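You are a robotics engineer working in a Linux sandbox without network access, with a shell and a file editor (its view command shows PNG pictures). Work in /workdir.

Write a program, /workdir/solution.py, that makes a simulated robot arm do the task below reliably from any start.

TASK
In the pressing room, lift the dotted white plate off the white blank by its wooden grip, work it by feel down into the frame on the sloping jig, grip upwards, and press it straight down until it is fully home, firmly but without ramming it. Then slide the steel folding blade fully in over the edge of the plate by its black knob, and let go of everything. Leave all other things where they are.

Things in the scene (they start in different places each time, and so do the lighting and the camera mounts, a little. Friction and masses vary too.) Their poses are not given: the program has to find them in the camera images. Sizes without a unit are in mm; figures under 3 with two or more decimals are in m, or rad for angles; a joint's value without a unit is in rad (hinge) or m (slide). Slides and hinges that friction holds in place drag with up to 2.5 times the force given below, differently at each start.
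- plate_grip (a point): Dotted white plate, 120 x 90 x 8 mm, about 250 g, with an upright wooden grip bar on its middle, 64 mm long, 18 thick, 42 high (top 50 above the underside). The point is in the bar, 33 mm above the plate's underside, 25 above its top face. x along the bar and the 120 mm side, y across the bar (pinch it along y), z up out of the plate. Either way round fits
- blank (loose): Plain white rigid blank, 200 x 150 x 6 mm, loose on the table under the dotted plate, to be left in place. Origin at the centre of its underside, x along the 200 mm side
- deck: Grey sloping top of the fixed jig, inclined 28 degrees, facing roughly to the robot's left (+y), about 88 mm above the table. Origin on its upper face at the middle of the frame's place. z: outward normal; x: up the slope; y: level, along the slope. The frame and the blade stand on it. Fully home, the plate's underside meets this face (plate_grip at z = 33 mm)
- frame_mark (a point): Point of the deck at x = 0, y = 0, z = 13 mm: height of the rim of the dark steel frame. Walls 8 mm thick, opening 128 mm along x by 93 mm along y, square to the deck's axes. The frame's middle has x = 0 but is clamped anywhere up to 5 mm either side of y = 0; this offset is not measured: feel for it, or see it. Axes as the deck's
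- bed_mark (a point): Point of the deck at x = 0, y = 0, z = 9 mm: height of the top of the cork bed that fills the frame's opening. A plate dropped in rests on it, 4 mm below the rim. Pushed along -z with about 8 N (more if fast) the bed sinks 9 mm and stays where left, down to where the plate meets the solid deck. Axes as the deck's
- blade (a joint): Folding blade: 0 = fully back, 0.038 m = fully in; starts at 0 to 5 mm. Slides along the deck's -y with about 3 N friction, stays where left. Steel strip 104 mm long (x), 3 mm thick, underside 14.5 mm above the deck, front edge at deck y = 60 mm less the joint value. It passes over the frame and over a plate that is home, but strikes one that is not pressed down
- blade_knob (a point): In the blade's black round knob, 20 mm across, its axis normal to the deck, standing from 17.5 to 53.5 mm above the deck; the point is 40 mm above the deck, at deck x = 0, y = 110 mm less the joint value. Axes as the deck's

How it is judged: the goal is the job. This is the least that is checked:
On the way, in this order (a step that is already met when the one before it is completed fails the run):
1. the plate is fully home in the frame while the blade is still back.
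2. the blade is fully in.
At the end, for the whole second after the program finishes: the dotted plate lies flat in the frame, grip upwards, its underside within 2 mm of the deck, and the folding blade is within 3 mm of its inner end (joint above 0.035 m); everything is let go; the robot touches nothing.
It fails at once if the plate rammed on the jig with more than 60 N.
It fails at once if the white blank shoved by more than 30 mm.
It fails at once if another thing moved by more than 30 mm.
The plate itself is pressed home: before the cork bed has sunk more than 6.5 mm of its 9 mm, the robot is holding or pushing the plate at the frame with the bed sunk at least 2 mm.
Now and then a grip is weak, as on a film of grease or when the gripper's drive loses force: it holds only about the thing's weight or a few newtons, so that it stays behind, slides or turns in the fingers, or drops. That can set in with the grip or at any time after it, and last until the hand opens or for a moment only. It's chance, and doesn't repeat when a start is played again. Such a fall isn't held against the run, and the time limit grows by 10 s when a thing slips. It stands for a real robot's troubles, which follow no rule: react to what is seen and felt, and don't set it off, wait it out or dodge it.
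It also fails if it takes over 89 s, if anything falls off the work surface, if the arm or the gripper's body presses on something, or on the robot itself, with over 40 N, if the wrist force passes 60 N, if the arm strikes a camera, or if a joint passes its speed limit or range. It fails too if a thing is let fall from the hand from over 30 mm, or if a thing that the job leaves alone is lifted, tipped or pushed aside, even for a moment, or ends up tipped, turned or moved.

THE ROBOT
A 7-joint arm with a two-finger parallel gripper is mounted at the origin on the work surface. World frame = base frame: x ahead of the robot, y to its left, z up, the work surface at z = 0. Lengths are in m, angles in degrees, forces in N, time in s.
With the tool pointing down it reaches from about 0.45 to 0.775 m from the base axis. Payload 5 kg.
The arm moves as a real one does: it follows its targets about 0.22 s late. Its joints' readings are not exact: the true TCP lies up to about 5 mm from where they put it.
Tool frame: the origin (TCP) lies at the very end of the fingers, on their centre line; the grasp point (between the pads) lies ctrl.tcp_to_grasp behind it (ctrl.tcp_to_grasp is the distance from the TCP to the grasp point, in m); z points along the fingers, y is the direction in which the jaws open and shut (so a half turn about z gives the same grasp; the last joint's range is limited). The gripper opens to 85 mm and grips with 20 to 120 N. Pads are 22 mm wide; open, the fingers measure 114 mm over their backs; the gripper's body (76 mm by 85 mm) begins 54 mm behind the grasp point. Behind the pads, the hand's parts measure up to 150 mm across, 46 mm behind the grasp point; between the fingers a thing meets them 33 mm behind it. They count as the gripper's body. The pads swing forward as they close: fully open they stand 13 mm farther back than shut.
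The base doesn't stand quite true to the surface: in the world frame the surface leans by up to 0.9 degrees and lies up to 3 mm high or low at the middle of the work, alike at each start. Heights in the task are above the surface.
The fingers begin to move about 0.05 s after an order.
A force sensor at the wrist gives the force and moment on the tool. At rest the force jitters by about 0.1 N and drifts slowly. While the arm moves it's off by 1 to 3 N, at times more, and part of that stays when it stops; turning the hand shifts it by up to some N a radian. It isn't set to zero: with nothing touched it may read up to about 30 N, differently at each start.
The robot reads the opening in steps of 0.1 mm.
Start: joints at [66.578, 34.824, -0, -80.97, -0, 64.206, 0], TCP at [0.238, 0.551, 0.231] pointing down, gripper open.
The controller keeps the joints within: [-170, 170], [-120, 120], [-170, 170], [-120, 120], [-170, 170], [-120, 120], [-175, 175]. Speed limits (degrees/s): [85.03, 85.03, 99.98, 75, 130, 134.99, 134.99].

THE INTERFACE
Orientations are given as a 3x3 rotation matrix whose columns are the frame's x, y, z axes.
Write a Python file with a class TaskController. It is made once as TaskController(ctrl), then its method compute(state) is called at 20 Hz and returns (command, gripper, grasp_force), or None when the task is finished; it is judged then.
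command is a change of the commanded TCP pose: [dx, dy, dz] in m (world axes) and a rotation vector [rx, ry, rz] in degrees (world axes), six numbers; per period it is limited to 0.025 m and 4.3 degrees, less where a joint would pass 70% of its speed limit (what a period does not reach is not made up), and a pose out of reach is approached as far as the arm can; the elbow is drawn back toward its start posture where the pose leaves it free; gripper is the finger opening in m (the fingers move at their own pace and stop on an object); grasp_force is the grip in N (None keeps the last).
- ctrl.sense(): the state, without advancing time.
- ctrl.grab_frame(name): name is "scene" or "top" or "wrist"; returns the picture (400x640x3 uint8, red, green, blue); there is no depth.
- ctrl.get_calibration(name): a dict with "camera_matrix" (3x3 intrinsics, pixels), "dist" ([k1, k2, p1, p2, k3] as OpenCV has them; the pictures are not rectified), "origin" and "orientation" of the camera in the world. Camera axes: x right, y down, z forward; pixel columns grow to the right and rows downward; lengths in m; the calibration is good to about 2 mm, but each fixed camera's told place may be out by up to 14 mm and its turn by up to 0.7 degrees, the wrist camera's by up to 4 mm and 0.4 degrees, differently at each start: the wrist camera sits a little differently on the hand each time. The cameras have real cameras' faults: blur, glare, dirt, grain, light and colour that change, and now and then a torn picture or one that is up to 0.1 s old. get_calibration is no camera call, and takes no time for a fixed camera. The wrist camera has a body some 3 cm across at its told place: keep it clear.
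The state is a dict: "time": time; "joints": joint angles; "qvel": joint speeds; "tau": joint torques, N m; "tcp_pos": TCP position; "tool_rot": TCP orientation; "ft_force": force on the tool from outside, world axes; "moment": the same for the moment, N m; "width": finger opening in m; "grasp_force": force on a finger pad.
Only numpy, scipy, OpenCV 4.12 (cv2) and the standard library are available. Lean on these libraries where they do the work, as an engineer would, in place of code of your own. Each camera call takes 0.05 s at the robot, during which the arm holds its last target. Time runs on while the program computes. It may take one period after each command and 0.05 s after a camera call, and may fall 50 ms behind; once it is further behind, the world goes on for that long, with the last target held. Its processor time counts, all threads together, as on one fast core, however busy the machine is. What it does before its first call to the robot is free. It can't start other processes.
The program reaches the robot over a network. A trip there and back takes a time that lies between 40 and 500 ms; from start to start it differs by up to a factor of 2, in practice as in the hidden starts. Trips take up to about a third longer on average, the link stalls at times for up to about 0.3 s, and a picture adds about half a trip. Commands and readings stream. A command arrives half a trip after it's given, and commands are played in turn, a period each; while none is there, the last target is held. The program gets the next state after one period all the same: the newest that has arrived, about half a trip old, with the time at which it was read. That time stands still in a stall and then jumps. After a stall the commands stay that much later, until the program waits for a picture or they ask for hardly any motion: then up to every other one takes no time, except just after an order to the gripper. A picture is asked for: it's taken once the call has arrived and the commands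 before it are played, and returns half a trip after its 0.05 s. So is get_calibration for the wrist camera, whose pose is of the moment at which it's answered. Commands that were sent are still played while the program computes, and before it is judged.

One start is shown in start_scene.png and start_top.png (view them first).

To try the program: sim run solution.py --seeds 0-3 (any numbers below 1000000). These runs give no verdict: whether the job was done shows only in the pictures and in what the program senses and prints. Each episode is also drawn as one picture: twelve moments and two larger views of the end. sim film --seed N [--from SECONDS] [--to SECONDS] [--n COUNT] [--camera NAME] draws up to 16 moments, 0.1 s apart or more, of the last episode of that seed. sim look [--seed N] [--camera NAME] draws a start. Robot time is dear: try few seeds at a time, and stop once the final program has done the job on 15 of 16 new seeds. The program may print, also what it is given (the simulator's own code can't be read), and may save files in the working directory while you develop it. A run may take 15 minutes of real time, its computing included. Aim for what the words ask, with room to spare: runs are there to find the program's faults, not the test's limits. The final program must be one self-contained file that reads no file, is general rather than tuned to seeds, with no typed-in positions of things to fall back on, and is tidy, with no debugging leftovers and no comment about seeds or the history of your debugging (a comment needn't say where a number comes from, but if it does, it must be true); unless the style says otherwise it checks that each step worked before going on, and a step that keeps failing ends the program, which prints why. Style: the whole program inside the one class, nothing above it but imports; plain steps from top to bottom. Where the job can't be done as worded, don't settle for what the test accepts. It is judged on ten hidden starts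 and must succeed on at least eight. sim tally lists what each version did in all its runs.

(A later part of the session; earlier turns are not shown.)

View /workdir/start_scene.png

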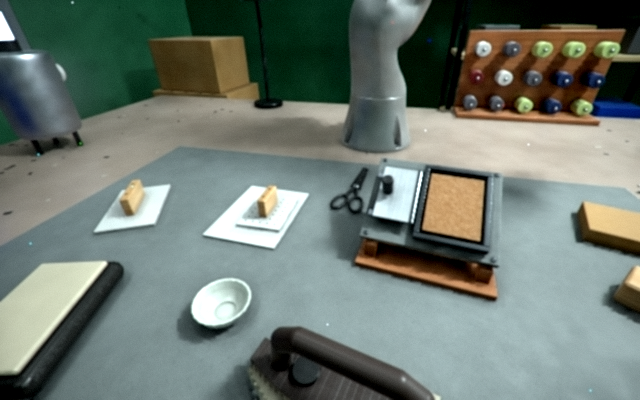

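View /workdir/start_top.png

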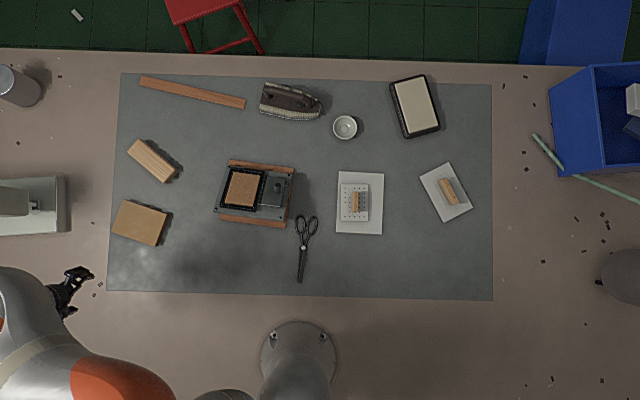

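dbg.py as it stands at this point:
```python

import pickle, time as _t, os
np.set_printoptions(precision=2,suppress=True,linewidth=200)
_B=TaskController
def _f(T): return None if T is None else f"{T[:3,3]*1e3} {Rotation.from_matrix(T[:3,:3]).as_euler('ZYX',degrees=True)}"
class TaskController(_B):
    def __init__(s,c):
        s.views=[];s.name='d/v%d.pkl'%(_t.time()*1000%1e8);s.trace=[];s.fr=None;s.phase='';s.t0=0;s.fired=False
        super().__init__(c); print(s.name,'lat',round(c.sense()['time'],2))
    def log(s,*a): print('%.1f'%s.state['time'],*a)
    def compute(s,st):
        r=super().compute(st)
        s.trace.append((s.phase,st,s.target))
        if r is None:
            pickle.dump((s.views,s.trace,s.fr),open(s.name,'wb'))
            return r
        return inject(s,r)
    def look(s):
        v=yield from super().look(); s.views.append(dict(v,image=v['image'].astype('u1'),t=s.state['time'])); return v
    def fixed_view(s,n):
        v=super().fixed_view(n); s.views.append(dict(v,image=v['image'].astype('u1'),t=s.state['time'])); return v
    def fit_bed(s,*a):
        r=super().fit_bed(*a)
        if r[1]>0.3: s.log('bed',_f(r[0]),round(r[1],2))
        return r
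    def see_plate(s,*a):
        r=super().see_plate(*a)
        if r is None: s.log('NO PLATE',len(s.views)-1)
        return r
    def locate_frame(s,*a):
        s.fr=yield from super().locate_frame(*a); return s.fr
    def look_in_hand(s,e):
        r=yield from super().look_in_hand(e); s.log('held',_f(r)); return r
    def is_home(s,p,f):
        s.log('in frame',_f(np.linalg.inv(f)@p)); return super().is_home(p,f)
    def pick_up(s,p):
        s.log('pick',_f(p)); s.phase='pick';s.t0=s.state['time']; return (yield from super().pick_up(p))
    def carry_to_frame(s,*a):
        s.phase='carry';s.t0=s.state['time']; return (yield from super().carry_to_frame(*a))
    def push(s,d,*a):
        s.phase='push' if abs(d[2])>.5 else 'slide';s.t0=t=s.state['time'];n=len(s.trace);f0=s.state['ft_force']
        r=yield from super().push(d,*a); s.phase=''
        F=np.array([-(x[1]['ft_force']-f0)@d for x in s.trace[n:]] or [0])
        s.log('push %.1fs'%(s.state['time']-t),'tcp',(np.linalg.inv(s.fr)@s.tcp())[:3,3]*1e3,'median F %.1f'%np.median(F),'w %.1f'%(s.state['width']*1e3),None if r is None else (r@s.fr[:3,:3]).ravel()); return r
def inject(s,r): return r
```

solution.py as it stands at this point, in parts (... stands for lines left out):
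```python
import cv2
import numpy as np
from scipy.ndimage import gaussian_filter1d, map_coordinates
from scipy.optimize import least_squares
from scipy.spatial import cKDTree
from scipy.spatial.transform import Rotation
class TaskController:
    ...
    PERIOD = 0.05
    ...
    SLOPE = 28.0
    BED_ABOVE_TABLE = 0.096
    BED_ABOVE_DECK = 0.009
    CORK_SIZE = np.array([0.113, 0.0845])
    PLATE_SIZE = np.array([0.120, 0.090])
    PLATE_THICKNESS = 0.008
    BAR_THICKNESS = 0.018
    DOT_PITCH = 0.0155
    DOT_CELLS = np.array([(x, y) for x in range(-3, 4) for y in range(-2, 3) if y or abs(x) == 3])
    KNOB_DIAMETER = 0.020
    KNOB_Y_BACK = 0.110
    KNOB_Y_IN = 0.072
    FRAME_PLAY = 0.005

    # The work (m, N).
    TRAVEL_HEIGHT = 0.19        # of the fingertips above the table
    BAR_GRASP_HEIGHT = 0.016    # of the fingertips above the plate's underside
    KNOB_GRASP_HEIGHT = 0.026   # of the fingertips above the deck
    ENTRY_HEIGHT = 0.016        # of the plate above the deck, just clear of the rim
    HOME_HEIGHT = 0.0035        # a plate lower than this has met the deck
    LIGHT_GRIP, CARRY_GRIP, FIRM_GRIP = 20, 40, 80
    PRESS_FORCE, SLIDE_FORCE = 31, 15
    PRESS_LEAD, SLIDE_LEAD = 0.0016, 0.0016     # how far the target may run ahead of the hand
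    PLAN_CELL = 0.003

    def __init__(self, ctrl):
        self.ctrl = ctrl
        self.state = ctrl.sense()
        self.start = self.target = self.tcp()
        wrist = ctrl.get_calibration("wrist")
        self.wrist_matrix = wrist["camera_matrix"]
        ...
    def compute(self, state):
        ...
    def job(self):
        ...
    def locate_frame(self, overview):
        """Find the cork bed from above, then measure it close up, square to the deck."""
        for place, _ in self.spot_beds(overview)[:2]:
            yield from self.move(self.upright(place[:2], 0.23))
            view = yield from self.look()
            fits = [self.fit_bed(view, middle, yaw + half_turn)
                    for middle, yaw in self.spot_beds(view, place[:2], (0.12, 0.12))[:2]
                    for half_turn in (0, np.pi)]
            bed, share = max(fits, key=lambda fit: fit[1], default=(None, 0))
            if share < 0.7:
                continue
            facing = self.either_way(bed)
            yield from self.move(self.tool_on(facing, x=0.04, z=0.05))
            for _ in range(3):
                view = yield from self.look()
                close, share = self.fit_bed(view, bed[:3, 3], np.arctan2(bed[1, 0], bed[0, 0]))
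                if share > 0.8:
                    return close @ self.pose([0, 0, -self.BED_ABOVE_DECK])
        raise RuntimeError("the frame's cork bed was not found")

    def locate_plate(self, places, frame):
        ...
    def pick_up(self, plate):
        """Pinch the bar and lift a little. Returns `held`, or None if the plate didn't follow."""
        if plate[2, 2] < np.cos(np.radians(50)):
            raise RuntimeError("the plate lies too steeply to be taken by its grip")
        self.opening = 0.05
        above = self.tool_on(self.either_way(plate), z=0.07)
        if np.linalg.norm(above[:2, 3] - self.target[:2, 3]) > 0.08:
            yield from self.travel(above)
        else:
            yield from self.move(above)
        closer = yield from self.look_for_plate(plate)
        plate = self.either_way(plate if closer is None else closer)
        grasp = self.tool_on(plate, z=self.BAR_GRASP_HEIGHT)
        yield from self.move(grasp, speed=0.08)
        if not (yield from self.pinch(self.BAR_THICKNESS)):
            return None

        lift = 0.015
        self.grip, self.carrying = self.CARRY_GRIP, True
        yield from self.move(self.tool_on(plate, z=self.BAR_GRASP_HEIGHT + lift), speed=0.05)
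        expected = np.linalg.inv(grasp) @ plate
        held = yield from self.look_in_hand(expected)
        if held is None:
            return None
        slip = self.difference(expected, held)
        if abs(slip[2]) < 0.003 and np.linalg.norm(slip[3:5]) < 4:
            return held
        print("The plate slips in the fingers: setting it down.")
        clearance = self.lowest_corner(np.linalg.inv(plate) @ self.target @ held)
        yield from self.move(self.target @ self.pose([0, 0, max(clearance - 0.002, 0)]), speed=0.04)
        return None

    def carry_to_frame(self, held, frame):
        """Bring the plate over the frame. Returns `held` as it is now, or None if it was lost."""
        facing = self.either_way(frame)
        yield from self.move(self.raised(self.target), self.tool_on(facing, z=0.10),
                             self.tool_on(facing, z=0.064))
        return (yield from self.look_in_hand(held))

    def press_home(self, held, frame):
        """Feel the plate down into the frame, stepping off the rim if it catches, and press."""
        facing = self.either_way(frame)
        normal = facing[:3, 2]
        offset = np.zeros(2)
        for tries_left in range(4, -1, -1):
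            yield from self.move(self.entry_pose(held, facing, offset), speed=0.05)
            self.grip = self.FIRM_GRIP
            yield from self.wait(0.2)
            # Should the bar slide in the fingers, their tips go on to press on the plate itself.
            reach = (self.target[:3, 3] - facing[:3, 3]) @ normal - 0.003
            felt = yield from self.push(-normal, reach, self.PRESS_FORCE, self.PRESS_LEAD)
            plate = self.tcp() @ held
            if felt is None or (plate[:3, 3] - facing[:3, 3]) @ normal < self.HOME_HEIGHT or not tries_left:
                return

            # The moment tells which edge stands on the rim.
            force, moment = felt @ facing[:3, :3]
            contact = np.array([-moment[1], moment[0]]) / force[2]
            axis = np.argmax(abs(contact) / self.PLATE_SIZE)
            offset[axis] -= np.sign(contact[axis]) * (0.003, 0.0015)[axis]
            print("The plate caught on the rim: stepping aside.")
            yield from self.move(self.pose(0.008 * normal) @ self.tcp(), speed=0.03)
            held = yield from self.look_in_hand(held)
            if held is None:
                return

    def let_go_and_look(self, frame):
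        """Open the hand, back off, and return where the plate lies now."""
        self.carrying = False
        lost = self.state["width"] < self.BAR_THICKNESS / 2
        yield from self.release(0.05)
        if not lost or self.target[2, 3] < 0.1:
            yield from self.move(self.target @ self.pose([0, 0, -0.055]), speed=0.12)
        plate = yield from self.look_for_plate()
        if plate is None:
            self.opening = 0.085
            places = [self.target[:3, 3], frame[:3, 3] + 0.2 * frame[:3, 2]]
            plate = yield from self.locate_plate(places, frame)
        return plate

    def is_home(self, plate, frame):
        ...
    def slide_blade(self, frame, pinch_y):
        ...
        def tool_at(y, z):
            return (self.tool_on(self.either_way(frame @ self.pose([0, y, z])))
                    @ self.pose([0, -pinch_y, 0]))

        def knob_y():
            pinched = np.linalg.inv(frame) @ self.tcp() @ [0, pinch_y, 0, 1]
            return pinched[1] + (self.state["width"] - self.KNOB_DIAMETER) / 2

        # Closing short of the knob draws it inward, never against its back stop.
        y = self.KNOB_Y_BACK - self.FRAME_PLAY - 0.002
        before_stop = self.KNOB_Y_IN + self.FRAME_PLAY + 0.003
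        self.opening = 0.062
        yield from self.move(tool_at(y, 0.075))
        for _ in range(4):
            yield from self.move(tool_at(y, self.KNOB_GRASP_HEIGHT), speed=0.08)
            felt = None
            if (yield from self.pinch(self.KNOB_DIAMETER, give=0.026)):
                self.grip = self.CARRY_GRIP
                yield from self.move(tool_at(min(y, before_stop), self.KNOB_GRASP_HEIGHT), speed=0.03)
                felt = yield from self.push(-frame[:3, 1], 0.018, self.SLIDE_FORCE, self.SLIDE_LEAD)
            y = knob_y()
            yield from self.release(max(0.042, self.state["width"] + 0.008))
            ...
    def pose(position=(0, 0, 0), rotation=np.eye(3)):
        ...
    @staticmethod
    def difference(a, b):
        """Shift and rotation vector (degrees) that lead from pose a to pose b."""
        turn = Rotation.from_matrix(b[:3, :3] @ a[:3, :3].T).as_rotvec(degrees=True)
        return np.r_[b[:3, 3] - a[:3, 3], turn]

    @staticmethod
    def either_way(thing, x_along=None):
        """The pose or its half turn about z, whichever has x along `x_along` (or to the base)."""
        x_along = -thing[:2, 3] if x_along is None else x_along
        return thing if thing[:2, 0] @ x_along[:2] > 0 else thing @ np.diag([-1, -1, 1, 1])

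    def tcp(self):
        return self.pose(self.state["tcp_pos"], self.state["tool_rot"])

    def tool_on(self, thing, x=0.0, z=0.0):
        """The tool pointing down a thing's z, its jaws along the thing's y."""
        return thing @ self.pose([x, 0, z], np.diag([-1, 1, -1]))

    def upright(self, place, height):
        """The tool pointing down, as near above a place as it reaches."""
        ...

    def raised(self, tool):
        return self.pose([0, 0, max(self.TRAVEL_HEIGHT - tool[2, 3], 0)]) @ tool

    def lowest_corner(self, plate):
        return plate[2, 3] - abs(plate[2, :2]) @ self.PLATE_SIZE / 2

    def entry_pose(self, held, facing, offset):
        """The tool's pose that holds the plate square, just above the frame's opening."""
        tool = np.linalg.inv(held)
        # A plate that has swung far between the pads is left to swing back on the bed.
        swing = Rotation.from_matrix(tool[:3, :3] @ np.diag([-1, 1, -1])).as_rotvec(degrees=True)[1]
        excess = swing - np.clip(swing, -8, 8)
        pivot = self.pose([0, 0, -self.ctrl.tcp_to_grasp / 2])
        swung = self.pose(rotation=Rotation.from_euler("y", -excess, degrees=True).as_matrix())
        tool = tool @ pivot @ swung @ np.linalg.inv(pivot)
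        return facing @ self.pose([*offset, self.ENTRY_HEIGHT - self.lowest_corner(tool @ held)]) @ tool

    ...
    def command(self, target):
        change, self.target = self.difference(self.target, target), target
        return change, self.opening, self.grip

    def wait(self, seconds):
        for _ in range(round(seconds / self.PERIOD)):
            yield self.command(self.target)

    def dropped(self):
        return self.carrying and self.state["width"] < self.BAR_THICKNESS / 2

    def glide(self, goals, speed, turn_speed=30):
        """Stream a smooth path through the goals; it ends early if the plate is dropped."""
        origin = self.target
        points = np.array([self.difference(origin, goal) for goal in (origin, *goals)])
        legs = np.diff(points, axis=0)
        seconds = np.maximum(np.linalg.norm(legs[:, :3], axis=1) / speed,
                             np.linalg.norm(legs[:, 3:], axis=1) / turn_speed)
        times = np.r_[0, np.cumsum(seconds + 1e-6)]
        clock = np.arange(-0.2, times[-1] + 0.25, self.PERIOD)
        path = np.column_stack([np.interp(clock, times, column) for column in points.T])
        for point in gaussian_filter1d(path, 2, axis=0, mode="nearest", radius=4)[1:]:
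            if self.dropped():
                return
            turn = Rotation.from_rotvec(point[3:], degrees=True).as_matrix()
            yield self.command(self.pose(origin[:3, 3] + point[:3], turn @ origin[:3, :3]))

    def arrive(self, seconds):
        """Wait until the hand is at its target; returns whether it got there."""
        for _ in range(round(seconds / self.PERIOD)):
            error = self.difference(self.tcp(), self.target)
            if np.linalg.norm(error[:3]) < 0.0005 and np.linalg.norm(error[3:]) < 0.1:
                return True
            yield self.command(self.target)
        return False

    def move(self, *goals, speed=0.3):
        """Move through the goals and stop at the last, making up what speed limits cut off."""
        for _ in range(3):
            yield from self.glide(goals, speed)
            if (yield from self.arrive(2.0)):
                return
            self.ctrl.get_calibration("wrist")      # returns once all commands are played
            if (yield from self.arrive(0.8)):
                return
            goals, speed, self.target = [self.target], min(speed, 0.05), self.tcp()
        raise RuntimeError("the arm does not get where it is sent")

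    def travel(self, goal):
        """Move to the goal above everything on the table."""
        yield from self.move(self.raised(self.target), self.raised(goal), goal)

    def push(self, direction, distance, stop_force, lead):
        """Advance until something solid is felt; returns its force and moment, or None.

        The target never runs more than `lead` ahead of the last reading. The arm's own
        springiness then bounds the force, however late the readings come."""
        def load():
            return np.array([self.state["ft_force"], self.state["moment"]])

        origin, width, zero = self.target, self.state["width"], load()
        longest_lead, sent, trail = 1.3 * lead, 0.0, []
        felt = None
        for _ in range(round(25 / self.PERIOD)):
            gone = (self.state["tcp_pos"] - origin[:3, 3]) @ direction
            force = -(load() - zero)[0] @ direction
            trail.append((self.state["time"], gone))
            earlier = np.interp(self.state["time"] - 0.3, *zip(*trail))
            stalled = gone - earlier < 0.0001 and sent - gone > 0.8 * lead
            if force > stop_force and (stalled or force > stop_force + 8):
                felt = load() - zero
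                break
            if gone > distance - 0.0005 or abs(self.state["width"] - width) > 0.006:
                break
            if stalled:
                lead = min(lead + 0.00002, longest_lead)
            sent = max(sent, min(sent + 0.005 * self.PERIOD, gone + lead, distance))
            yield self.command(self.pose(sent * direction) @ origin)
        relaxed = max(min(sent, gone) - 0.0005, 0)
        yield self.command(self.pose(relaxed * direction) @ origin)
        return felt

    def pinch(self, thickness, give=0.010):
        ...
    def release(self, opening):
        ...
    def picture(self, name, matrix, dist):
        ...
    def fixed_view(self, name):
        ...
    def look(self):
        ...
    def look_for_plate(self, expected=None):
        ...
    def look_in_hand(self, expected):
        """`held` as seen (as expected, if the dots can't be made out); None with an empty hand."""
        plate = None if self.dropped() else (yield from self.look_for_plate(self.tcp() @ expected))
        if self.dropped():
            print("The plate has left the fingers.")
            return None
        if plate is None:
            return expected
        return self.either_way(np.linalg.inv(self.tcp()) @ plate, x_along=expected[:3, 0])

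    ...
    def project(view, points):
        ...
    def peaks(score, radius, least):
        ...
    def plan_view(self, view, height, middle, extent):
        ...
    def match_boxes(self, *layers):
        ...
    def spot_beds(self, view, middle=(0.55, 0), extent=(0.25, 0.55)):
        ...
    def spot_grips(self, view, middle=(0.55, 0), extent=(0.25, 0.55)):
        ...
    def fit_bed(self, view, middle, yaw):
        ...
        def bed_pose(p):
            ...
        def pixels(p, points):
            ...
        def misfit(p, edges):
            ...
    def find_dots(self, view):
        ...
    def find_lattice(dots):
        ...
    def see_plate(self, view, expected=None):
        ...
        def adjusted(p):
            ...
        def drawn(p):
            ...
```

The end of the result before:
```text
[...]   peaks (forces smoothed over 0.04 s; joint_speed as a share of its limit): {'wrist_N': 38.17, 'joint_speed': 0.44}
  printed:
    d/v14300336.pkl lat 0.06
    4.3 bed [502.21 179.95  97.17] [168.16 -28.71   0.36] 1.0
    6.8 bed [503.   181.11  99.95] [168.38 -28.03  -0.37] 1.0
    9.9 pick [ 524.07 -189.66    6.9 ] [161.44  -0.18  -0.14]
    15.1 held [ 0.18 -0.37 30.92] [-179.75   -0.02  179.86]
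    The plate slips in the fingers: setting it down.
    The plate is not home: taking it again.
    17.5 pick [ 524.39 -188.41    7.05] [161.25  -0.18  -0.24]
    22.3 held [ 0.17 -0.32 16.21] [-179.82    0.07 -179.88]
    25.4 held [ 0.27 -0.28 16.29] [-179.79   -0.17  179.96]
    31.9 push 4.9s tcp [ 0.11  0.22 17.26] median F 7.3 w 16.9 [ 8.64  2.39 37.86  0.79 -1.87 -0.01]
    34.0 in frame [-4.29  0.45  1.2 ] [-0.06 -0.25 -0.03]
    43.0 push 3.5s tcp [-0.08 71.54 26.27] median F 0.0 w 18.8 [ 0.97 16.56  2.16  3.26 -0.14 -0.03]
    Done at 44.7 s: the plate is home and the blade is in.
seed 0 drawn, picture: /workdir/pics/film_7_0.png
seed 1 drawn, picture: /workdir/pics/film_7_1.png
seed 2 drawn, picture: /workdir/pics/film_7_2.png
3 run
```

```bash
cd /workdir; sed -i "s|s.name='d/v%d.pkl'%(_t.time()\*1000%1e8)|s.name='d/v%d.pkl'%(abs(c.sense()['ft_force'].prod())*1e6%1e6)|" dbg.py; cat > tr.py <<'E'
import pickle,sys,numpy as np
np.set_printoptions(precision=1,suppress=True,linewidth=200)
v,tr,fr=pickle.load(open(sys.argv[1],'rb'));a,b,n=float(sys.argv[2]),float(sys.argv[3]),int(sys.argv[4]);I=np.linalg.inv(fr);f0=None
for ph,s,T in [x for x in tr if a<=x[1]['time']<=b][::n]:
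    f0=s['ft_force'] if f0 is None else f0
    print('%.2f'%s['time'],ph,(I@T)[:3,3]*1e3,(I@np.r_[s['tcp_pos'],1])[:3]*1e3,(s['ft_force']-f0)@fr[:3,:3],'%.1f %.0f'%(s['width']*1e3,s['grasp_force']))
E
python3 tr.py d/v14300336.pkl 26 45 4
```

View /workdir/pics/film_7_1.png

```text
26.01 carry [ 0.2  0.2 41.5] [-0.   0.1 58.8] [0. 0. 0.] 17.4 43
26.21 carry [ 0.2  0.3 33.8] [ 0.   0.1 50.3] [ 0.3 -0.2 -0.3] 17.4 43
26.41 carry [ 0.2  0.3 32.3] [ 0.1  0.2 40.9] [-0.  -0.1 -0.2] 17.4 43
26.62 carry [ 0.2  0.3 32.3] [ 0.1  0.3 34.4] [-0.3 -0.  -0.4] 17.4 43
26.81 carry [ 0.2  0.3 32.3] [ 0.2  0.3 32.6] [ 0.4  0.3 -0.2] 17.4 43
27.01 push [ 0.2  0.3 32. ] [ 0.2  0.3 32.3] [ 0.1 -0.1 -0.3] 16.9 81
27.21 push [ 0.2  0.3 31. ] [ 0.2  0.3 32.2] [ 0.1  0.1 -0.1] 16.9 81
27.41 push [ 0.2  0.3 30.1] [ 0.2  0.3 31.7] [ 0.3  0.  -0.3] 16.9 81
27.61 push [ 0.2  0.3 29.3] [ 0.2  0.3 30.9] [ 0.1  0.3 -0.3] 16.9 81
27.82 push [ 0.2  0.3 28.4] [ 0.2  0.3 29.9] [ 0.   0.1 -0.2] 16.9 81
28.01 push [ 0.2  0.3 27.5] [ 0.2  0.3 29.1] [-0.1 -0.1 -0.1] 16.9 81
28.22 push [ 0.2  0.3 26.6] [ 0.2  0.3 28.2] [-0.   0.1 -0.1] 16.9 81
28.36 push [ 0.2  0.3 25.9] [ 0.2  0.3 27.5] [ 0.1 -0.  -0.1] 16.9 81
28.62 push [ 0.2  0.3 24.9] [ 0.2  0.3 26.5] [ 0.2 -0.3  3.2] 16.9 82
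28.82 push [ 0.2  0.3 24.5] [ 0.1  0.3 26.1] [ 1.2 -0.   7.3] 16.9 82
29.01 push [ 0.2  0.3 23.7] [ 0.1  0.3 25.3] [ 1.2 -0.   7.1] 16.9 82
29.21 push [ 0.2  0.3 23.1] [ 0.1  0.3 24.7] [1.4 0.2 7.2] 16.9 82
29.41 push [ 0.2  0.3 22.4] [ 0.1  0.3 24. ] [1.3 0.  7.1] 16.9 82
29.61 push [ 0.2  0.3 21.7] [ 0.1  0.3 23.3] [1.4 0.  7.1] 16.9 82
29.81 push [ 0.2  0.3 21.1] [ 0.1  0.3 22.7] [1.4 0.  7. ] 16.9 82
30.02 push [ 0.2  0.3 20.3] [ 0.1  0.3 21.9] [1.5 0.2 7. ] 16.9 82
30.21 push [ 0.2  0.3 19.7] [ 0.1  0.3 21.3] [ 1.4 -0.2  6.9] 16.9 82
30.41 push [ 0.2  0.3 19. ] [ 0.1  0.3 20.6] [ 1.4 -0.1  7. ] 16.9 82
30.61 push [ 0.2  0.3 18.3] [ 0.1  0.3 19.9] [ 1.3 -0.2  7. ] 16.9 82
30.82 push [ 0.2  0.3 17.6] [ 0.1  0.3 19.2] [ 1.3 -0.   7.2] 16.9 82
31.02 push [ 0.2  0.3 16.9] [ 0.1  0.3 18.5] [1.2 0.  7.1] 16.9 82
31.21 push [ 0.2  0.3 16.3] [ 0.1  0.2 17.9] [ 1.2 -0.   7.1] 16.9 82
31.41 push [ 0.2  0.3 15.8] [ 0.1  0.2 17.4] [ 3.2  0.2 16.1] 16.9 83
31.61 push [ 0.2  0.3 15.7] [ 0.1  0.2 17.3] [ 6.6  1.6 29.9] 16.9 85
31.81 push [ 0.2  0.3 15.7] [ 0.1  0.2 17.3] [ 8.4  2.3 36.7] 16.9 86
32.01  [ 0.2  0.3 17.8] [ 0.1  0.2 17.3] [ 9.5  2.6 39.5] 16.9 87
32.21  [ 0.2  0.3 17.8] [ 0.2  0.3 16.8] [ 1.4 -0.2  2.1] 30.2 0
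32.41  [ 0.2  0.3 19.8] [ 0.2  0.3 17.6] [ 1.5 -0.   2.3] 50.0 0
32.61  [ 0.2  0.3 35.9] [ 0.2  0.3 17.8] [ 1.5 -0.   2.1] 50.0 0
32.81  [ 0.1  0.2 59.1] [ 0.2  0.3 21. ] [ 1.3 -0.2  1.4] 50.0 0
33.01  [ 0.1  0.2 71.8] [ 0.1  0.2 35.2] [ 1.2 -0.   1.9] 50.0 0
33.21  [ 0.1  0.2 72.8] [-0.1  0.2 55.8] [ 0.2 -0.1  2.2] 50.0 0
33.41  [ 0.1  0.2 72.8] [-0.   0.2 68.7] [ 1.4 -0.2  2.5] 50.0 0
33.61  [ 0.1  0.2 72.8] [ 0.   0.2 72.1] [ 1.5 -0.1  2.3] 50.0 0
34.03  [ 0.1  2.1 72.8] [ 0.1  0.2 72.8] [ 1.4 -0.1  2.2] 50.0 0
34.23  [ 0.  32.  73.5] [ 0.1  0.3 72.8] [ 1.3 -0.3  2.4] 60.6 0
34.44  [ 0.  84.4 74.6] [ 0.1  8.9 72.9] [ 2.  -1.9  2.1] 62.0 0
34.64  [  0.  102.9  75. ] [-0.5 44.8 74. ] [1.  1.5 2.1] 62.0 0
34.84  [  0.  103.3  75. ] [-0.4 75.9 74.6] [1.7 0.5 2.5] 62.0 0
35.04  [  0.  103.3  75. ] [-0.2 96.9 75. ] [1.4 0.8 1.7] 62.0 0
35.23  [  0.  103.3  75. ] [ -0.1 102.1  75. ] [1.2 0.  2.3] 62.0 0
35.43  [  0.  103.3  73.6] [  0.  103.1  75. ] [ 1.5 -0.3  2.1] 62.0 0
35.64  [  0.  103.3  62.9] [ -0.  103.3  74.9] [ 1.3 -0.2  2.3] 62.0 0
35.83  [  0.  103.3  47. ] [ -0.  103.3  72.7] [ 1.5 -0.1  3.2] 62.0 0
36.03  [  0.  103.3  32.1] [ -0.1 103.3  62.8] [ 1.5 -0.3  2.8] 62.0 0
36.24  [ -0.  103.3  26.2] [ -0.1 103.3  47.5] [ 1.2 -0.3  2.4] 62.0 0
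36.43  [ -0.  103.3  26. ] [ -0.  103.3  34.3] [1.2 0.4 1.4] 62.0 0
36.63  [ -0.  103.3  26. ] [  0.  103.3  27.8] [1.3 0.  2. ] 62.0 0
36.84  [ -0.  103.3  26. ] [ -0.  103.3  26.3] [ 1.3 -0.2  2.1] 62.0 0
37.04  [ -0.  103.3  26. ] [ -0.  103.3  26.1] [ 1.4 -0.2  2.3] 56.2 0
37.23  [ -0.  103.3  26. ] [ -0.  103.3  26. ] [ 1.4 -0.2  2.3] 38.1 0
37.44  [ -0.  103.3  26. ] [ -0.  103.3  26. ] [ 1.4 -0.1  2.3] 30.0 0
37.63  [ -0.  103.3  26. ] [ -0.  103.5  26.1] [2.2 5.5 5.8] 22.2 3
37.83  [ -0.  102.8  26. ] [ -0.  103.6  26.2] [2.9 5.1 8. ] 19.3 22
38.03  [ 0.  98.7 26. ] [ -0.  103.6  26.3] [3.4 5.6 9.7] 18.8 46
38.23  [ 0.  92.8 26. ] [ -0.  102.8  26.3] [3.7 6.2 9.9] 18.8 46
38.43  [-0.  86.8 26. ] [-0.  99.1 26.3] [3.2 6.2 9.6] 18.8 46
38.63  [ 0.  81.7 26. ] [-0.  93.6 26.3] [3.2 5.7 9.6] 18.8 46
38.83  [ 0.  80.3 26. ] [-0.  87.7 26.3] [2.7 5.8 9. ] 18.8 46
39.03  [ 0.  80.3 26. ] [-0.1 82.9 26.3] [3.  5.7 9.6] 18.8 46
39.24  [ 0.  80.3 26. ] [-0.1 81.1 26.3] [2.9 5.6 9.4] 18.8 46
39.44 slide [ 0. 80. 26.] [-0.  80.7 26.3] [2.7 5.6 9.4] 18.8 46
39.63 slide [ 0. 79. 26.] [-0.1 80.7 26.3] [2.7 5.6 9.3] 18.8 46
39.83 slide [-0.  78.7 26. ] [-0.1 80.3 26.3] [2.8 5.6 9.4] 18.8 46
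40.04 slide [ 0.  77.9 26. ] [-0.1 79.6 26.3] [3.1 5.8 9.3] 18.8 46
40.24 slide [-0.  77.3 26. ] [-0.1 79.  26.3] [2.9 5.7 9.4] 18.8 46
40.38 slide [ 0.  76.9 26. ] [-0.1 78.5 26.3] [2.7 5.6 9.4] 18.8 46
40.63 slide [-0.  76.1 26. ] [-0.1 77.7 26.3] [2.7 5.7 9.4] 18.8 46
40.83 slide [-0.  75.4 26. ] [-0.1 77.1 26.3] [2.7 5.6 9.4] 18.8 46
41.03 slide [-0.  74.7 26. ] [-0.1 76.4 26.3] [2.8 5.7 9.3] 18.8 46
41.23 slide [-0.  74.1 26. ] [-0.1 75.7 26.3] [2.8 5.7 9.6] 18.8 46
41.44 slide [-0.  73.3 26. ] [-0.1 75.  26.3] [2.7 5.8 9.4] 18.8 46
41.63 slide [ 0.  72.7 26. ] [-0.1 74.4 26.3] [2.4 5.7 9.3] 18.8 46
41.83 slide [ 0. 72. 26.] [-0.1 73.7 26.3] [2.6 5.8 9.3] 18.8 46
42.03 slide [ 0.  71.4 26. ] [-0.1 73.  26.3] [2.6 5.6 9.2] 18.8 46
42.24 slide [ 0.  70.7 26. ] [-0.1 72.3 26.3] [2.6 5.7 9.4] 18.8 46
42.44 slide [ 0.  70.1 26. ] [-0.1 71.8 26.3] [2.8 9.1 9.9] 18.8 46
42.63 slide [-0. 70. 26.] [-0.1 71.6 26.3] [ 3.2 16.6 10.9] 18.8 46
42.83 slide [ 0.  69.9 26. ] [-0.1 71.6 26.3] [ 3.6 21.  11.6] 18.8 46
43.03  [ 0. 72. 26.] [-0.1 71.5 26.3] [ 3.8 23.1 11.8] 18.8 46
43.23  [ 0. 72. 26.] [-0.1 71.1 26.1] [ 1.4 -0.7  2.3] 28.4 0
43.43  [ 0.  72.  30.4] [-0.  71.8 26. ] [ 1.3 -0.1  2.3] 42.0 0
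43.64  [ 0. 72. 50.] [ 0.  72.  26.6] [ 1.4 -0.2  2.1] 42.0 0
43.83  [-0.  72.  73.9] [ 0.  72.  34.2] [ 1.  -0.5  1.3] 42.0 0
44.03  [ 0.  72.  92.4] [-0.1 72.  53.1] [0.9 0.  2.2] 42.0 0
44.23  [ 0. 72. 96.] [-0.2 72.  75.4] [1.5 0.  2. ] 42.0 0
44.43  [ 0. 72. 96.] [-0.1 72.  90.5] [ 1.7 -0.6  2.8] 42.0 0
44.64  [ 0. 72. 96.] [-0.  72.  95.1] [ 1.4 -0.   2.1] 42.0 0
```

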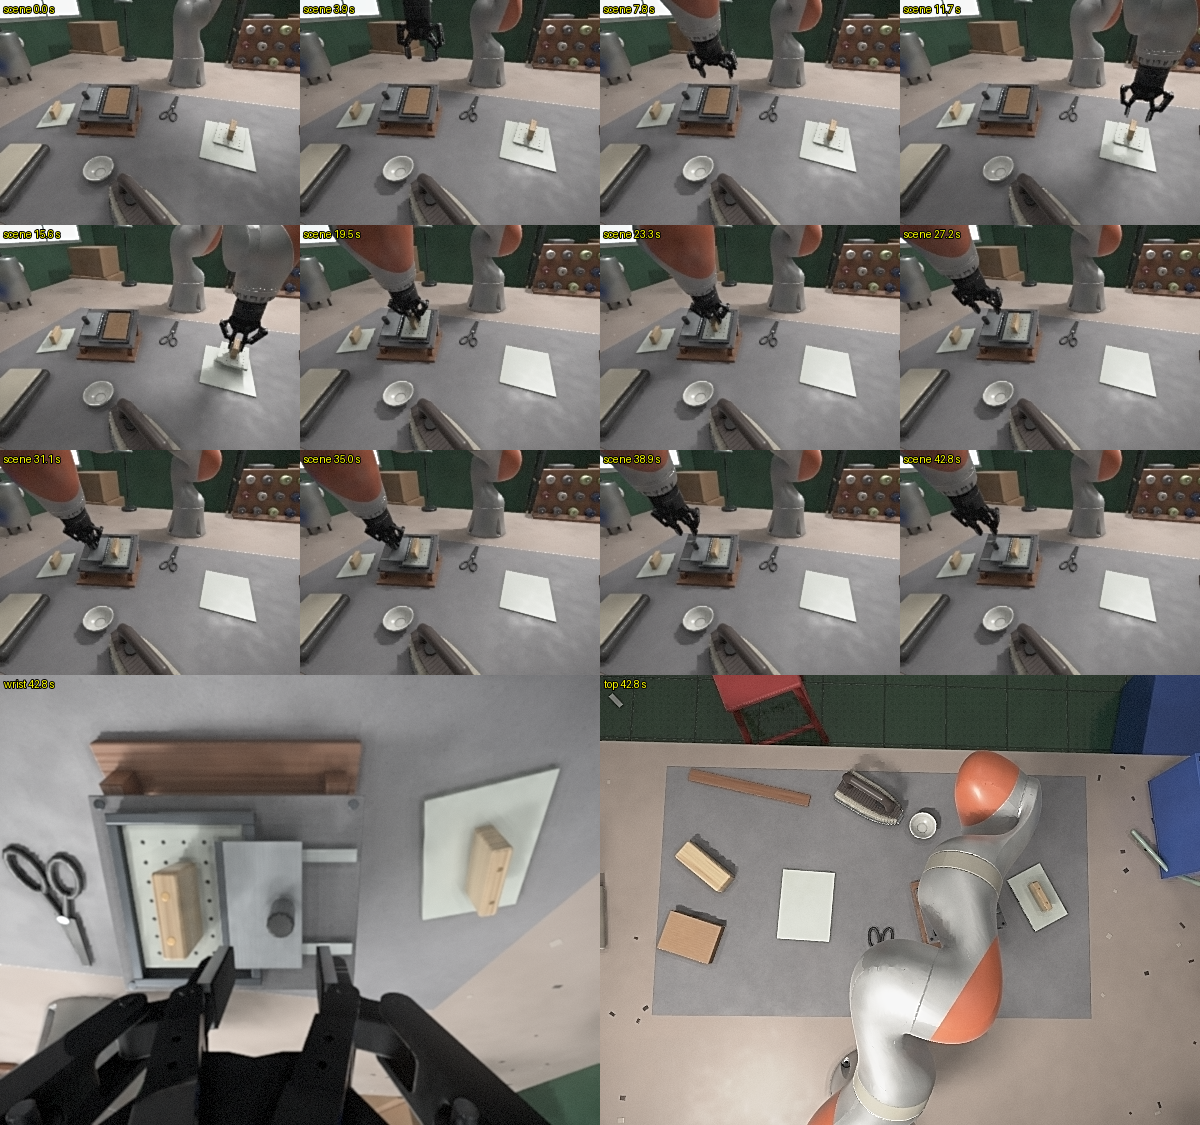

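```bash
cd /workdir; python3 - <<'E'
s=open('solution.py').read()
def rep(a,b,n=1):
    global s
    assert s.count(a)>=1,a
    s=s.replace(a,b)
rep("DOT_PITCH = 0.0155","DOT_PITCH = 0.0156")
rep("PRESS_LEAD, SLIDE_LEAD = 0.0016, 0.0016 ","PRESS_LEAD, SLIDE_LEAD = 0.0016, 0.0020 ")
rep("    PLAN_CELL = 0.003\n","    SENSOR_BEHIND_TCP = 0.21\n    PLAN_CELL = 0.003\n")
rep("PRESS_FORCE, SLIDE_FORCE = 31, 15","PRESS_FORCE, SLIDE_FORCE = 31, 18")
rep("""            facing = self.either_way(bed)
            yield from self.move(self.tool_on(facing, x=0.04, z=0.05))""","""            yield from self.move(self.tool_on(bed, x=0.04, z=0.05))""")
rep("""        above = self.tool_on(self.either_way(plate), z=0.07)
""","""        plate = self.either_way(plate, x_along=-plate[:3, 3])
        above = self.tool_on(plate, z=0.07)
""")
rep("""        plate = self.either_way(plate if closer is None else closer)
""","""        if closer is not None:
            plate = self.either_way(closer, x_along=plate[:3, 0])
""")
rep("""speed=0.04)
        return None""","""speed=0.04,
                             tolerance=0.002)
        return None""")
i=s.index("        facing = self.either_way(frame)\n        yield from self.move(self.raised");j=s.index("    def let_go_and_look")
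s=s[:i]+'''        yield from self.move(self.raised(self.target), self.tool_on(frame, z=0.10),
                             self.tool_on(frame, z=0.064))
        return (yield from self.look_in_hand(held))

    def press_home(self, held, frame):
        """Feel the plate down into the frame, stepping off the rim if it catches, and press."""
        def height(pose):
            return (np.linalg.inv(frame) @ pose)[2, 3]

        normal = frame[:3, 2]
        offset = np.zeros(2)
        for tries_left in range(4, -1, -1):
            yield from self.move(self.entry_pose(held, frame, offset), speed=0.05, tolerance=0.001)
            self.grip = self.FIRM_GRIP
            yield from self.wait(0.3)
            # Should the bar slide in the fingers, their tips go on to press on the plate itself.
            felt = yield from self.push(-normal, height(self.target) - 0.003, self.load(),
                                        self.PRESS_FORCE, self.PRESS_LEAD)
            if felt is None or height(self.tcp() @ held) < self.HOME_HEIGHT:
                return
            held = yield from self.look_in_hand(held)
            if held is None or height(self.tcp() @ held) < self.HOME_HEIGHT or not tries_left:
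                return

            # The moment about the plate's middle tells which edge stands on the rim.
            force, moment = felt @ frame[:3, :3]
            moment += np.cross([0, 0, self.SENSOR_BEHIND_TCP + held[2, 3]], force)
            contact = np.array([-moment[1], moment[0]]) / force[2]
            axis = np.argmax(abs(contact) / self.PLATE_SIZE)
            offset[axis] -= np.sign(contact[axis]) * (0.003, 0.0015)[axis]
            print("The plate caught on the rim: stepping aside.")
            yield from self.move(self.pose(0.008 * normal) @ self.target, speed=0.03, tolerance=0.001)
            held = yield from self.look_in_hand(held)
            if held is None:
                return

'''+s[j:]
rep("""            return (self.tool_on(self.either_way(frame @ self.pose([0, y, z])))
                    @ self.pose([0, -pinch_y, 0]))""","""            return self.tool_on(frame, y=y - pinch_y, z=z)""")
rep("""            felt = None
            if (yield from self.pinch(self.KNOB""","""            felt, unloaded = None, self.load()
            if (yield from self.pinch(self.KNOB""")
rep("""                yield from self.move(tool_at(min(y, before_stop), self.KNOB_GRASP_HEIGHT), speed=0.03)
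                felt = yield from self.push(-frame[:3, 1], 0.018, self.SLIDE_FORCE, self.SLIDE_LEAD)""",
"""                yield from self.move(tool_at(min(y, before_stop), self.KNOB_GRASP_HEIGHT),
                                     speed=0.025, tolerance=0.002)
                felt = yield from self.push(-frame[:3, 1], 0.018, unloaded,
                                            self.SLIDE_FORCE, self.SLIDE_LEAD)""")
rep('''    def either_way(thing, x_along=None):
        """The pose or its half turn about z, whichever has x along `x_along` (or to the base)."""
        x_along = -thing[:2, 3] if x_along is None else x_along
''','''    def either_way(thing, x_along):
        """The pose or its half turn about z, whichever has its x more along `x_along`."""
''')
rep("def tool_on(self, thing, x=0.0, z=0.0)","def tool_on(self, thing, x=0.0, y=0.0, z=0.0)")
rep("self.pose([x, 0, z], np.diag","self.pose([x, y, z], np.diag")
rep("held, facing, offset","held, frame, offset");rep("return facing @","return frame @")
rep("def arrive(self, seconds):","def arrive(self, seconds, tolerance):")
rep("np.linalg.norm(error[:3]) < 0.0005 and np.linalg.norm(error[3:]) < 0.1:","np.linalg.norm(error[:3]) < tolerance and np.linalg.norm(error[3:]) < 200 * tolerance:")
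rep("def move(self, *goals, speed=0.3):","def move(self, *goals, speed=0.3, tolerance=0.0005):")
rep("self.arrive(2.0)","self.arrive(2.0, tolerance)");rep("self.arrive(0.8)","self.arrive(0.8, tolerance)")
rep("def push(self, direction, distance, stop_force, lead):","def push(self, direction, distance, unloaded, stop_force, lead):")
rep('''        def load():
            return np.array([self.state["ft_force"], self.state["moment"]])

        origin, width, zero = self.target, self.state["width"], load()
''','''        origin, width = self.target, self.state["width"]
''')
rep("-(load() - zero)[0]","-(self.load() - unloaded)[0]");rep("felt = load() - zero","felt = self.load() - unloaded")
rep('''    def dropped(self):''','''    def load(self):
        return np.array([self.state["ft_force"], self.state["moment"]])

    def dropped(self):''')
rep('''        if self.dropped():
            print("The plate has left the fingers.")
            return None
        if plate is None:
            return expected
        return self.either_way(np.linalg.inv(self.tcp()) @ plate, x_along=expected[:3, 0])
''','''        if plate is not None and not self.dropped():
            held = self.either_way(np.linalg.inv(self.tcp()) @ plate, x_along=expected[:3, 0])
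            if np.all(abs(held[:3, 3]) < [0.045, 0.015, 0.055]):
                return held
        if self.dropped() or self.state["grasp_force"] < 1:
            print("The plate has left the fingers.")
            return None
        return expected
''')
open('solution.py','w').write(s)
d=open('dbg.py').read()
d=d.replace("        if r is None:\n            pickle","        if r is None:\n            s.fixed_view('top')\n            pickle")
d=d.replace("    def push(s","    def entry_pose(s,h,f,o):\n        s.log('entry offset',o*1e3); return super().entry_pose(h,f,o+ERR)\n    def push(s")
d+="ERR=np.zeros(2)\n"
open('dbg.py','w').write(d)
E
(cat solution.py dbg.py; echo "ERR=np.array([0,0.0035])") > dev.py; sim run dev.py --seeds 3
(cat solution.py dbg.py; echo "ERR=np.array([-0.006,-0.0025])") > dev.py; sim run dev.py --seeds 6
cat > drop.py <<'E'
def inject(s,r):
    if s.phase=='carry' and not s.fired and COND(s): s.fired=s.state['time']; s.log('INJECT',s.state['tcp_pos'])
    if s.fired and s.state['time']-s.fired<DUR: return r[0],0.024,r[2]
    return r
DUR=0.3
E
(cat solution.py dbg.py drop.py; echo "COND=lambda s:abs(s.target[1,3])<0.08") > dev.py; sim run dev.py --seeds 4
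(cat solution.py dbg.py drop.py; echo "COND=lambda s:abs(s.target[1,3]-s.fr[1,3])<0.02") > dev.py; sim run dev.py --seeds 5
```

```text
seed 3: ran (11.27 s, 0.9 s of it while the program computed)
  peaks (forces smoothed over 0.04 s; joint_speed as a share of its limit): {'wrist_N': 1.77, 'joint_speed': 0.47}
  printed:
    d/v323812.pkl lat 0.04
    4.6 bed [ 495.89 -201.74   97.43] [-177.1   -29.03   -1.12] 1.0
    Giving up at 9.5 s: the frame's cork bed was not found
seed 3 drawn, picture: /workdir/pics/film_8_3.png
1 run
seed 6: ran (52.86 s, 1.01 s of it while the program computed)
  peaks (forces smoothed over 0.04 s; joint_speed as a share of its limit): {'wrist_N': 35.37, 'joint_speed': 0.56}
  printed:
    d/v905382.pkl lat 0.04
    4.2 bed [518.44 185.71 100.35] [176.68 -28.03  -0.32] 1.0
    4.2 bed [497.38 287.51 125.83] [ -5.69 -27.53  -0.86] 0.41
    6.5 bed [520.62 185.85 101.33] [176.74 -28.33  -0.51] 0.99
    9.6 pick [ 511.48 -207.65    8.7 ] [151.72  -0.54  -0.76]
    15.0 held [ 0.15  0.16 20.82] [179.97   0.39 179.64]
    The plate slips in the fingers: setting it down.
    The plate is not home: taking it again.
    17.6 pick [ 511.51 -207.5     8.83] [151.73  -0.44  -0.81]
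    22.2 held [ 0.28  0.27 15.85] [-180.      0.18  179.71]
    25.3 held [ 0.47  0.27 15.78] [-179.96   -0.06  179.69]
    25.3 entry offset [0. 0.]
    28.4 push 1.5s tcp [-5.72 -2.76 29.22] median F 6.1 w 16.9 [ 7.02  4.91 34.73  0.06 -1.48  0.04]
    28.6 held [ 0.47  0.1  15.77] [179.97   0.09 179.5 ]
    The plate caught on the rim: stepping aside.
    29.8 held [ 0.48  0.26 15.91] [-179.94    0.01  179.72]
    29.8 entry offset [0.  1.5]
    33.4 push 2.6s tcp [-5.82 -1.33 27.32] median F 16.2 w 16.9 [ 9.51  3.54 32.18  0.36 -0.24 -0.08]
    33.7 held [ 1.35  0.1  15.78] [-179.96   -1.32  179.46]
    The plate caught on the rim: stepping aside.
    34.9 held [ 0.73  0.18 15.91] [-179.94   -0.39  179.68]
    34.9 entry offset [3.  1.5]
    40.4 push 4.5s tcp [-2.53 -1.14 16.22] median F 7.2 w 16.9 [ 6.59  4.5  35.73  0.28 -1.75  0.03]
    42.4 in frame [-4.13 -1.01  0.45] [-0.05 -0.08 -0.35]
    49.5 push 1.9s tcp [-0.21 75.21 26.32] median F -0.0 w 18.7 [-0.2  26.27  8.43  5.34  0.07  0.01]
    Done at 51.3 s: the plate is home and the blade is in.
seed 6 drawn, picture: /workdir/pics/film_9_6.png
1 run
seed 4: ran (47.9 s, 0.88 s of it while the program computed)
  peaks (forces smoothed over 0.04 s; joint_speed as a share of its limit): {'wrist_N': 34.39, 'joint_speed': 0.65}
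  printed:
    d/v274140.pkl lat 0.04
    4.2 bed [538.35 183.01  94.44] [168.38 -28.42  -0.16] 0.99
    6.6 bed [537.52 183.61  95.97] [168.4  -27.64  -0.92] 0.96
    9.6 pick [ 523.34 -183.6     2.51] [165.8   -0.48  -0.83]
    14.4 held [ 0.3  -0.88 15.81] [ 179.74   -0.04 -179.88]
    15.5 INJECT [ 0.53 -0.16  0.17]
    The plate has left the fingers.
    16.8 held None
    17.5 NO PLATE 6
    The plate is not home: taking it again.
    17.8 pick [533.94 -75.95  -3.7 ] [167.02  -0.38  -0.56]
    23.4 held [ 0.29 -0.85 15.74] [ 179.72    0.   -179.86]
    26.1 held [ 0.33 -0.93 15.78] [179.82   0.04 179.88]
    26.1 entry offset [0. 0.]
    33.7 push 6.0s tcp [ 0.13  0.9  11.64] median F 7.2 w 17.1 [ 6.56  1.58 35.13  0.96 -1.31  0.01]
    35.7 in frame [-4.3   1.71  0.18] [ 0.07 -0.87  0.34]
    44.7 push 3.8s tcp [-0.22 67.78 26.02] median F 0.0 w 18.9 [-1.56 24.98  2.19  5.05  0.31  0.04]
    Done at 46.4 s: the plate is home and the blade is in.
seed 4 drawn, picture: /workdir/pics/film_10_4.png
1 run
seed 5: ran (58.88 s, 0.97 s of it while the program computed)
  peaks (forces smoothed over 0.04 s; joint_speed as a share of its limit): {'wrist_N': 36.59, 'joint_speed': 0.67}
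  printed:
    d/v770418.pkl lat 0.04
    4.6 bed [ 496.45 -198.28   94.68] [173.98 -28.2   -0.27] 1.0
    6.9 bed [ 495.62 -198.7    94.29] [173.93 -27.83  -0.77] 1.0
    10.0 pick [561.64 193.99   5.49] [161.17  -0.51  -0.19]
    15.1 NO PLATE 5
    15.4 held [ 0.25  0.08 30.56] [-179.74   -0.2   179.89]
    The plate slips in the fingers: setting it down.
    The plate is not home: taking it again.
    17.8 pick [561.51 193.18   5.82] [161.07  -0.36   0.01]
    22.2 NO PLATE 9
    22.4 held [ 0.26  0.08 15.74] [-179.81   -0.17  179.93]
    24.4 INJECT [ 0.55 -0.09  0.18]
    The plate has left the fingers.
    25.3 held None
    26.0 NO PLATE 11
    26.3 NO PLATE 12
    The plate is not home: taking it again.
    28.5 pick [ 678.31 -202.05   -3.05] [177.63  -0.    -0.52]
    37.2 held [ 0.09  0.01 15.91] [-179.76    0.19  179.85]
    40.0 held [ 0.25  0.11 15.92] [-179.9    -0.08 -179.96]
    40.0 entry offset [0. 0.]
    46.2 push 4.6s tcp [ 0.09 -0.16 15.59] median F 7.2 w 17.1 [ 7.07 -3.4  36.03 -0.04 -1.8  -0.07]
    48.2 in frame [-3.85 -0.11 -0.33] [ 0.03 -0.35  0.25]
    55.7 push 2.5s tcp [-0.08 73.89 26.43] median F 0.1 w 18.9 [-1.49 25.6   6.47  5.21  0.28  0.06]
    Done at 57.4 s: the plate is home and the blade is in.
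seed 5 drawn, picture: /workdir/pics/film_11_5.png
1 run
```

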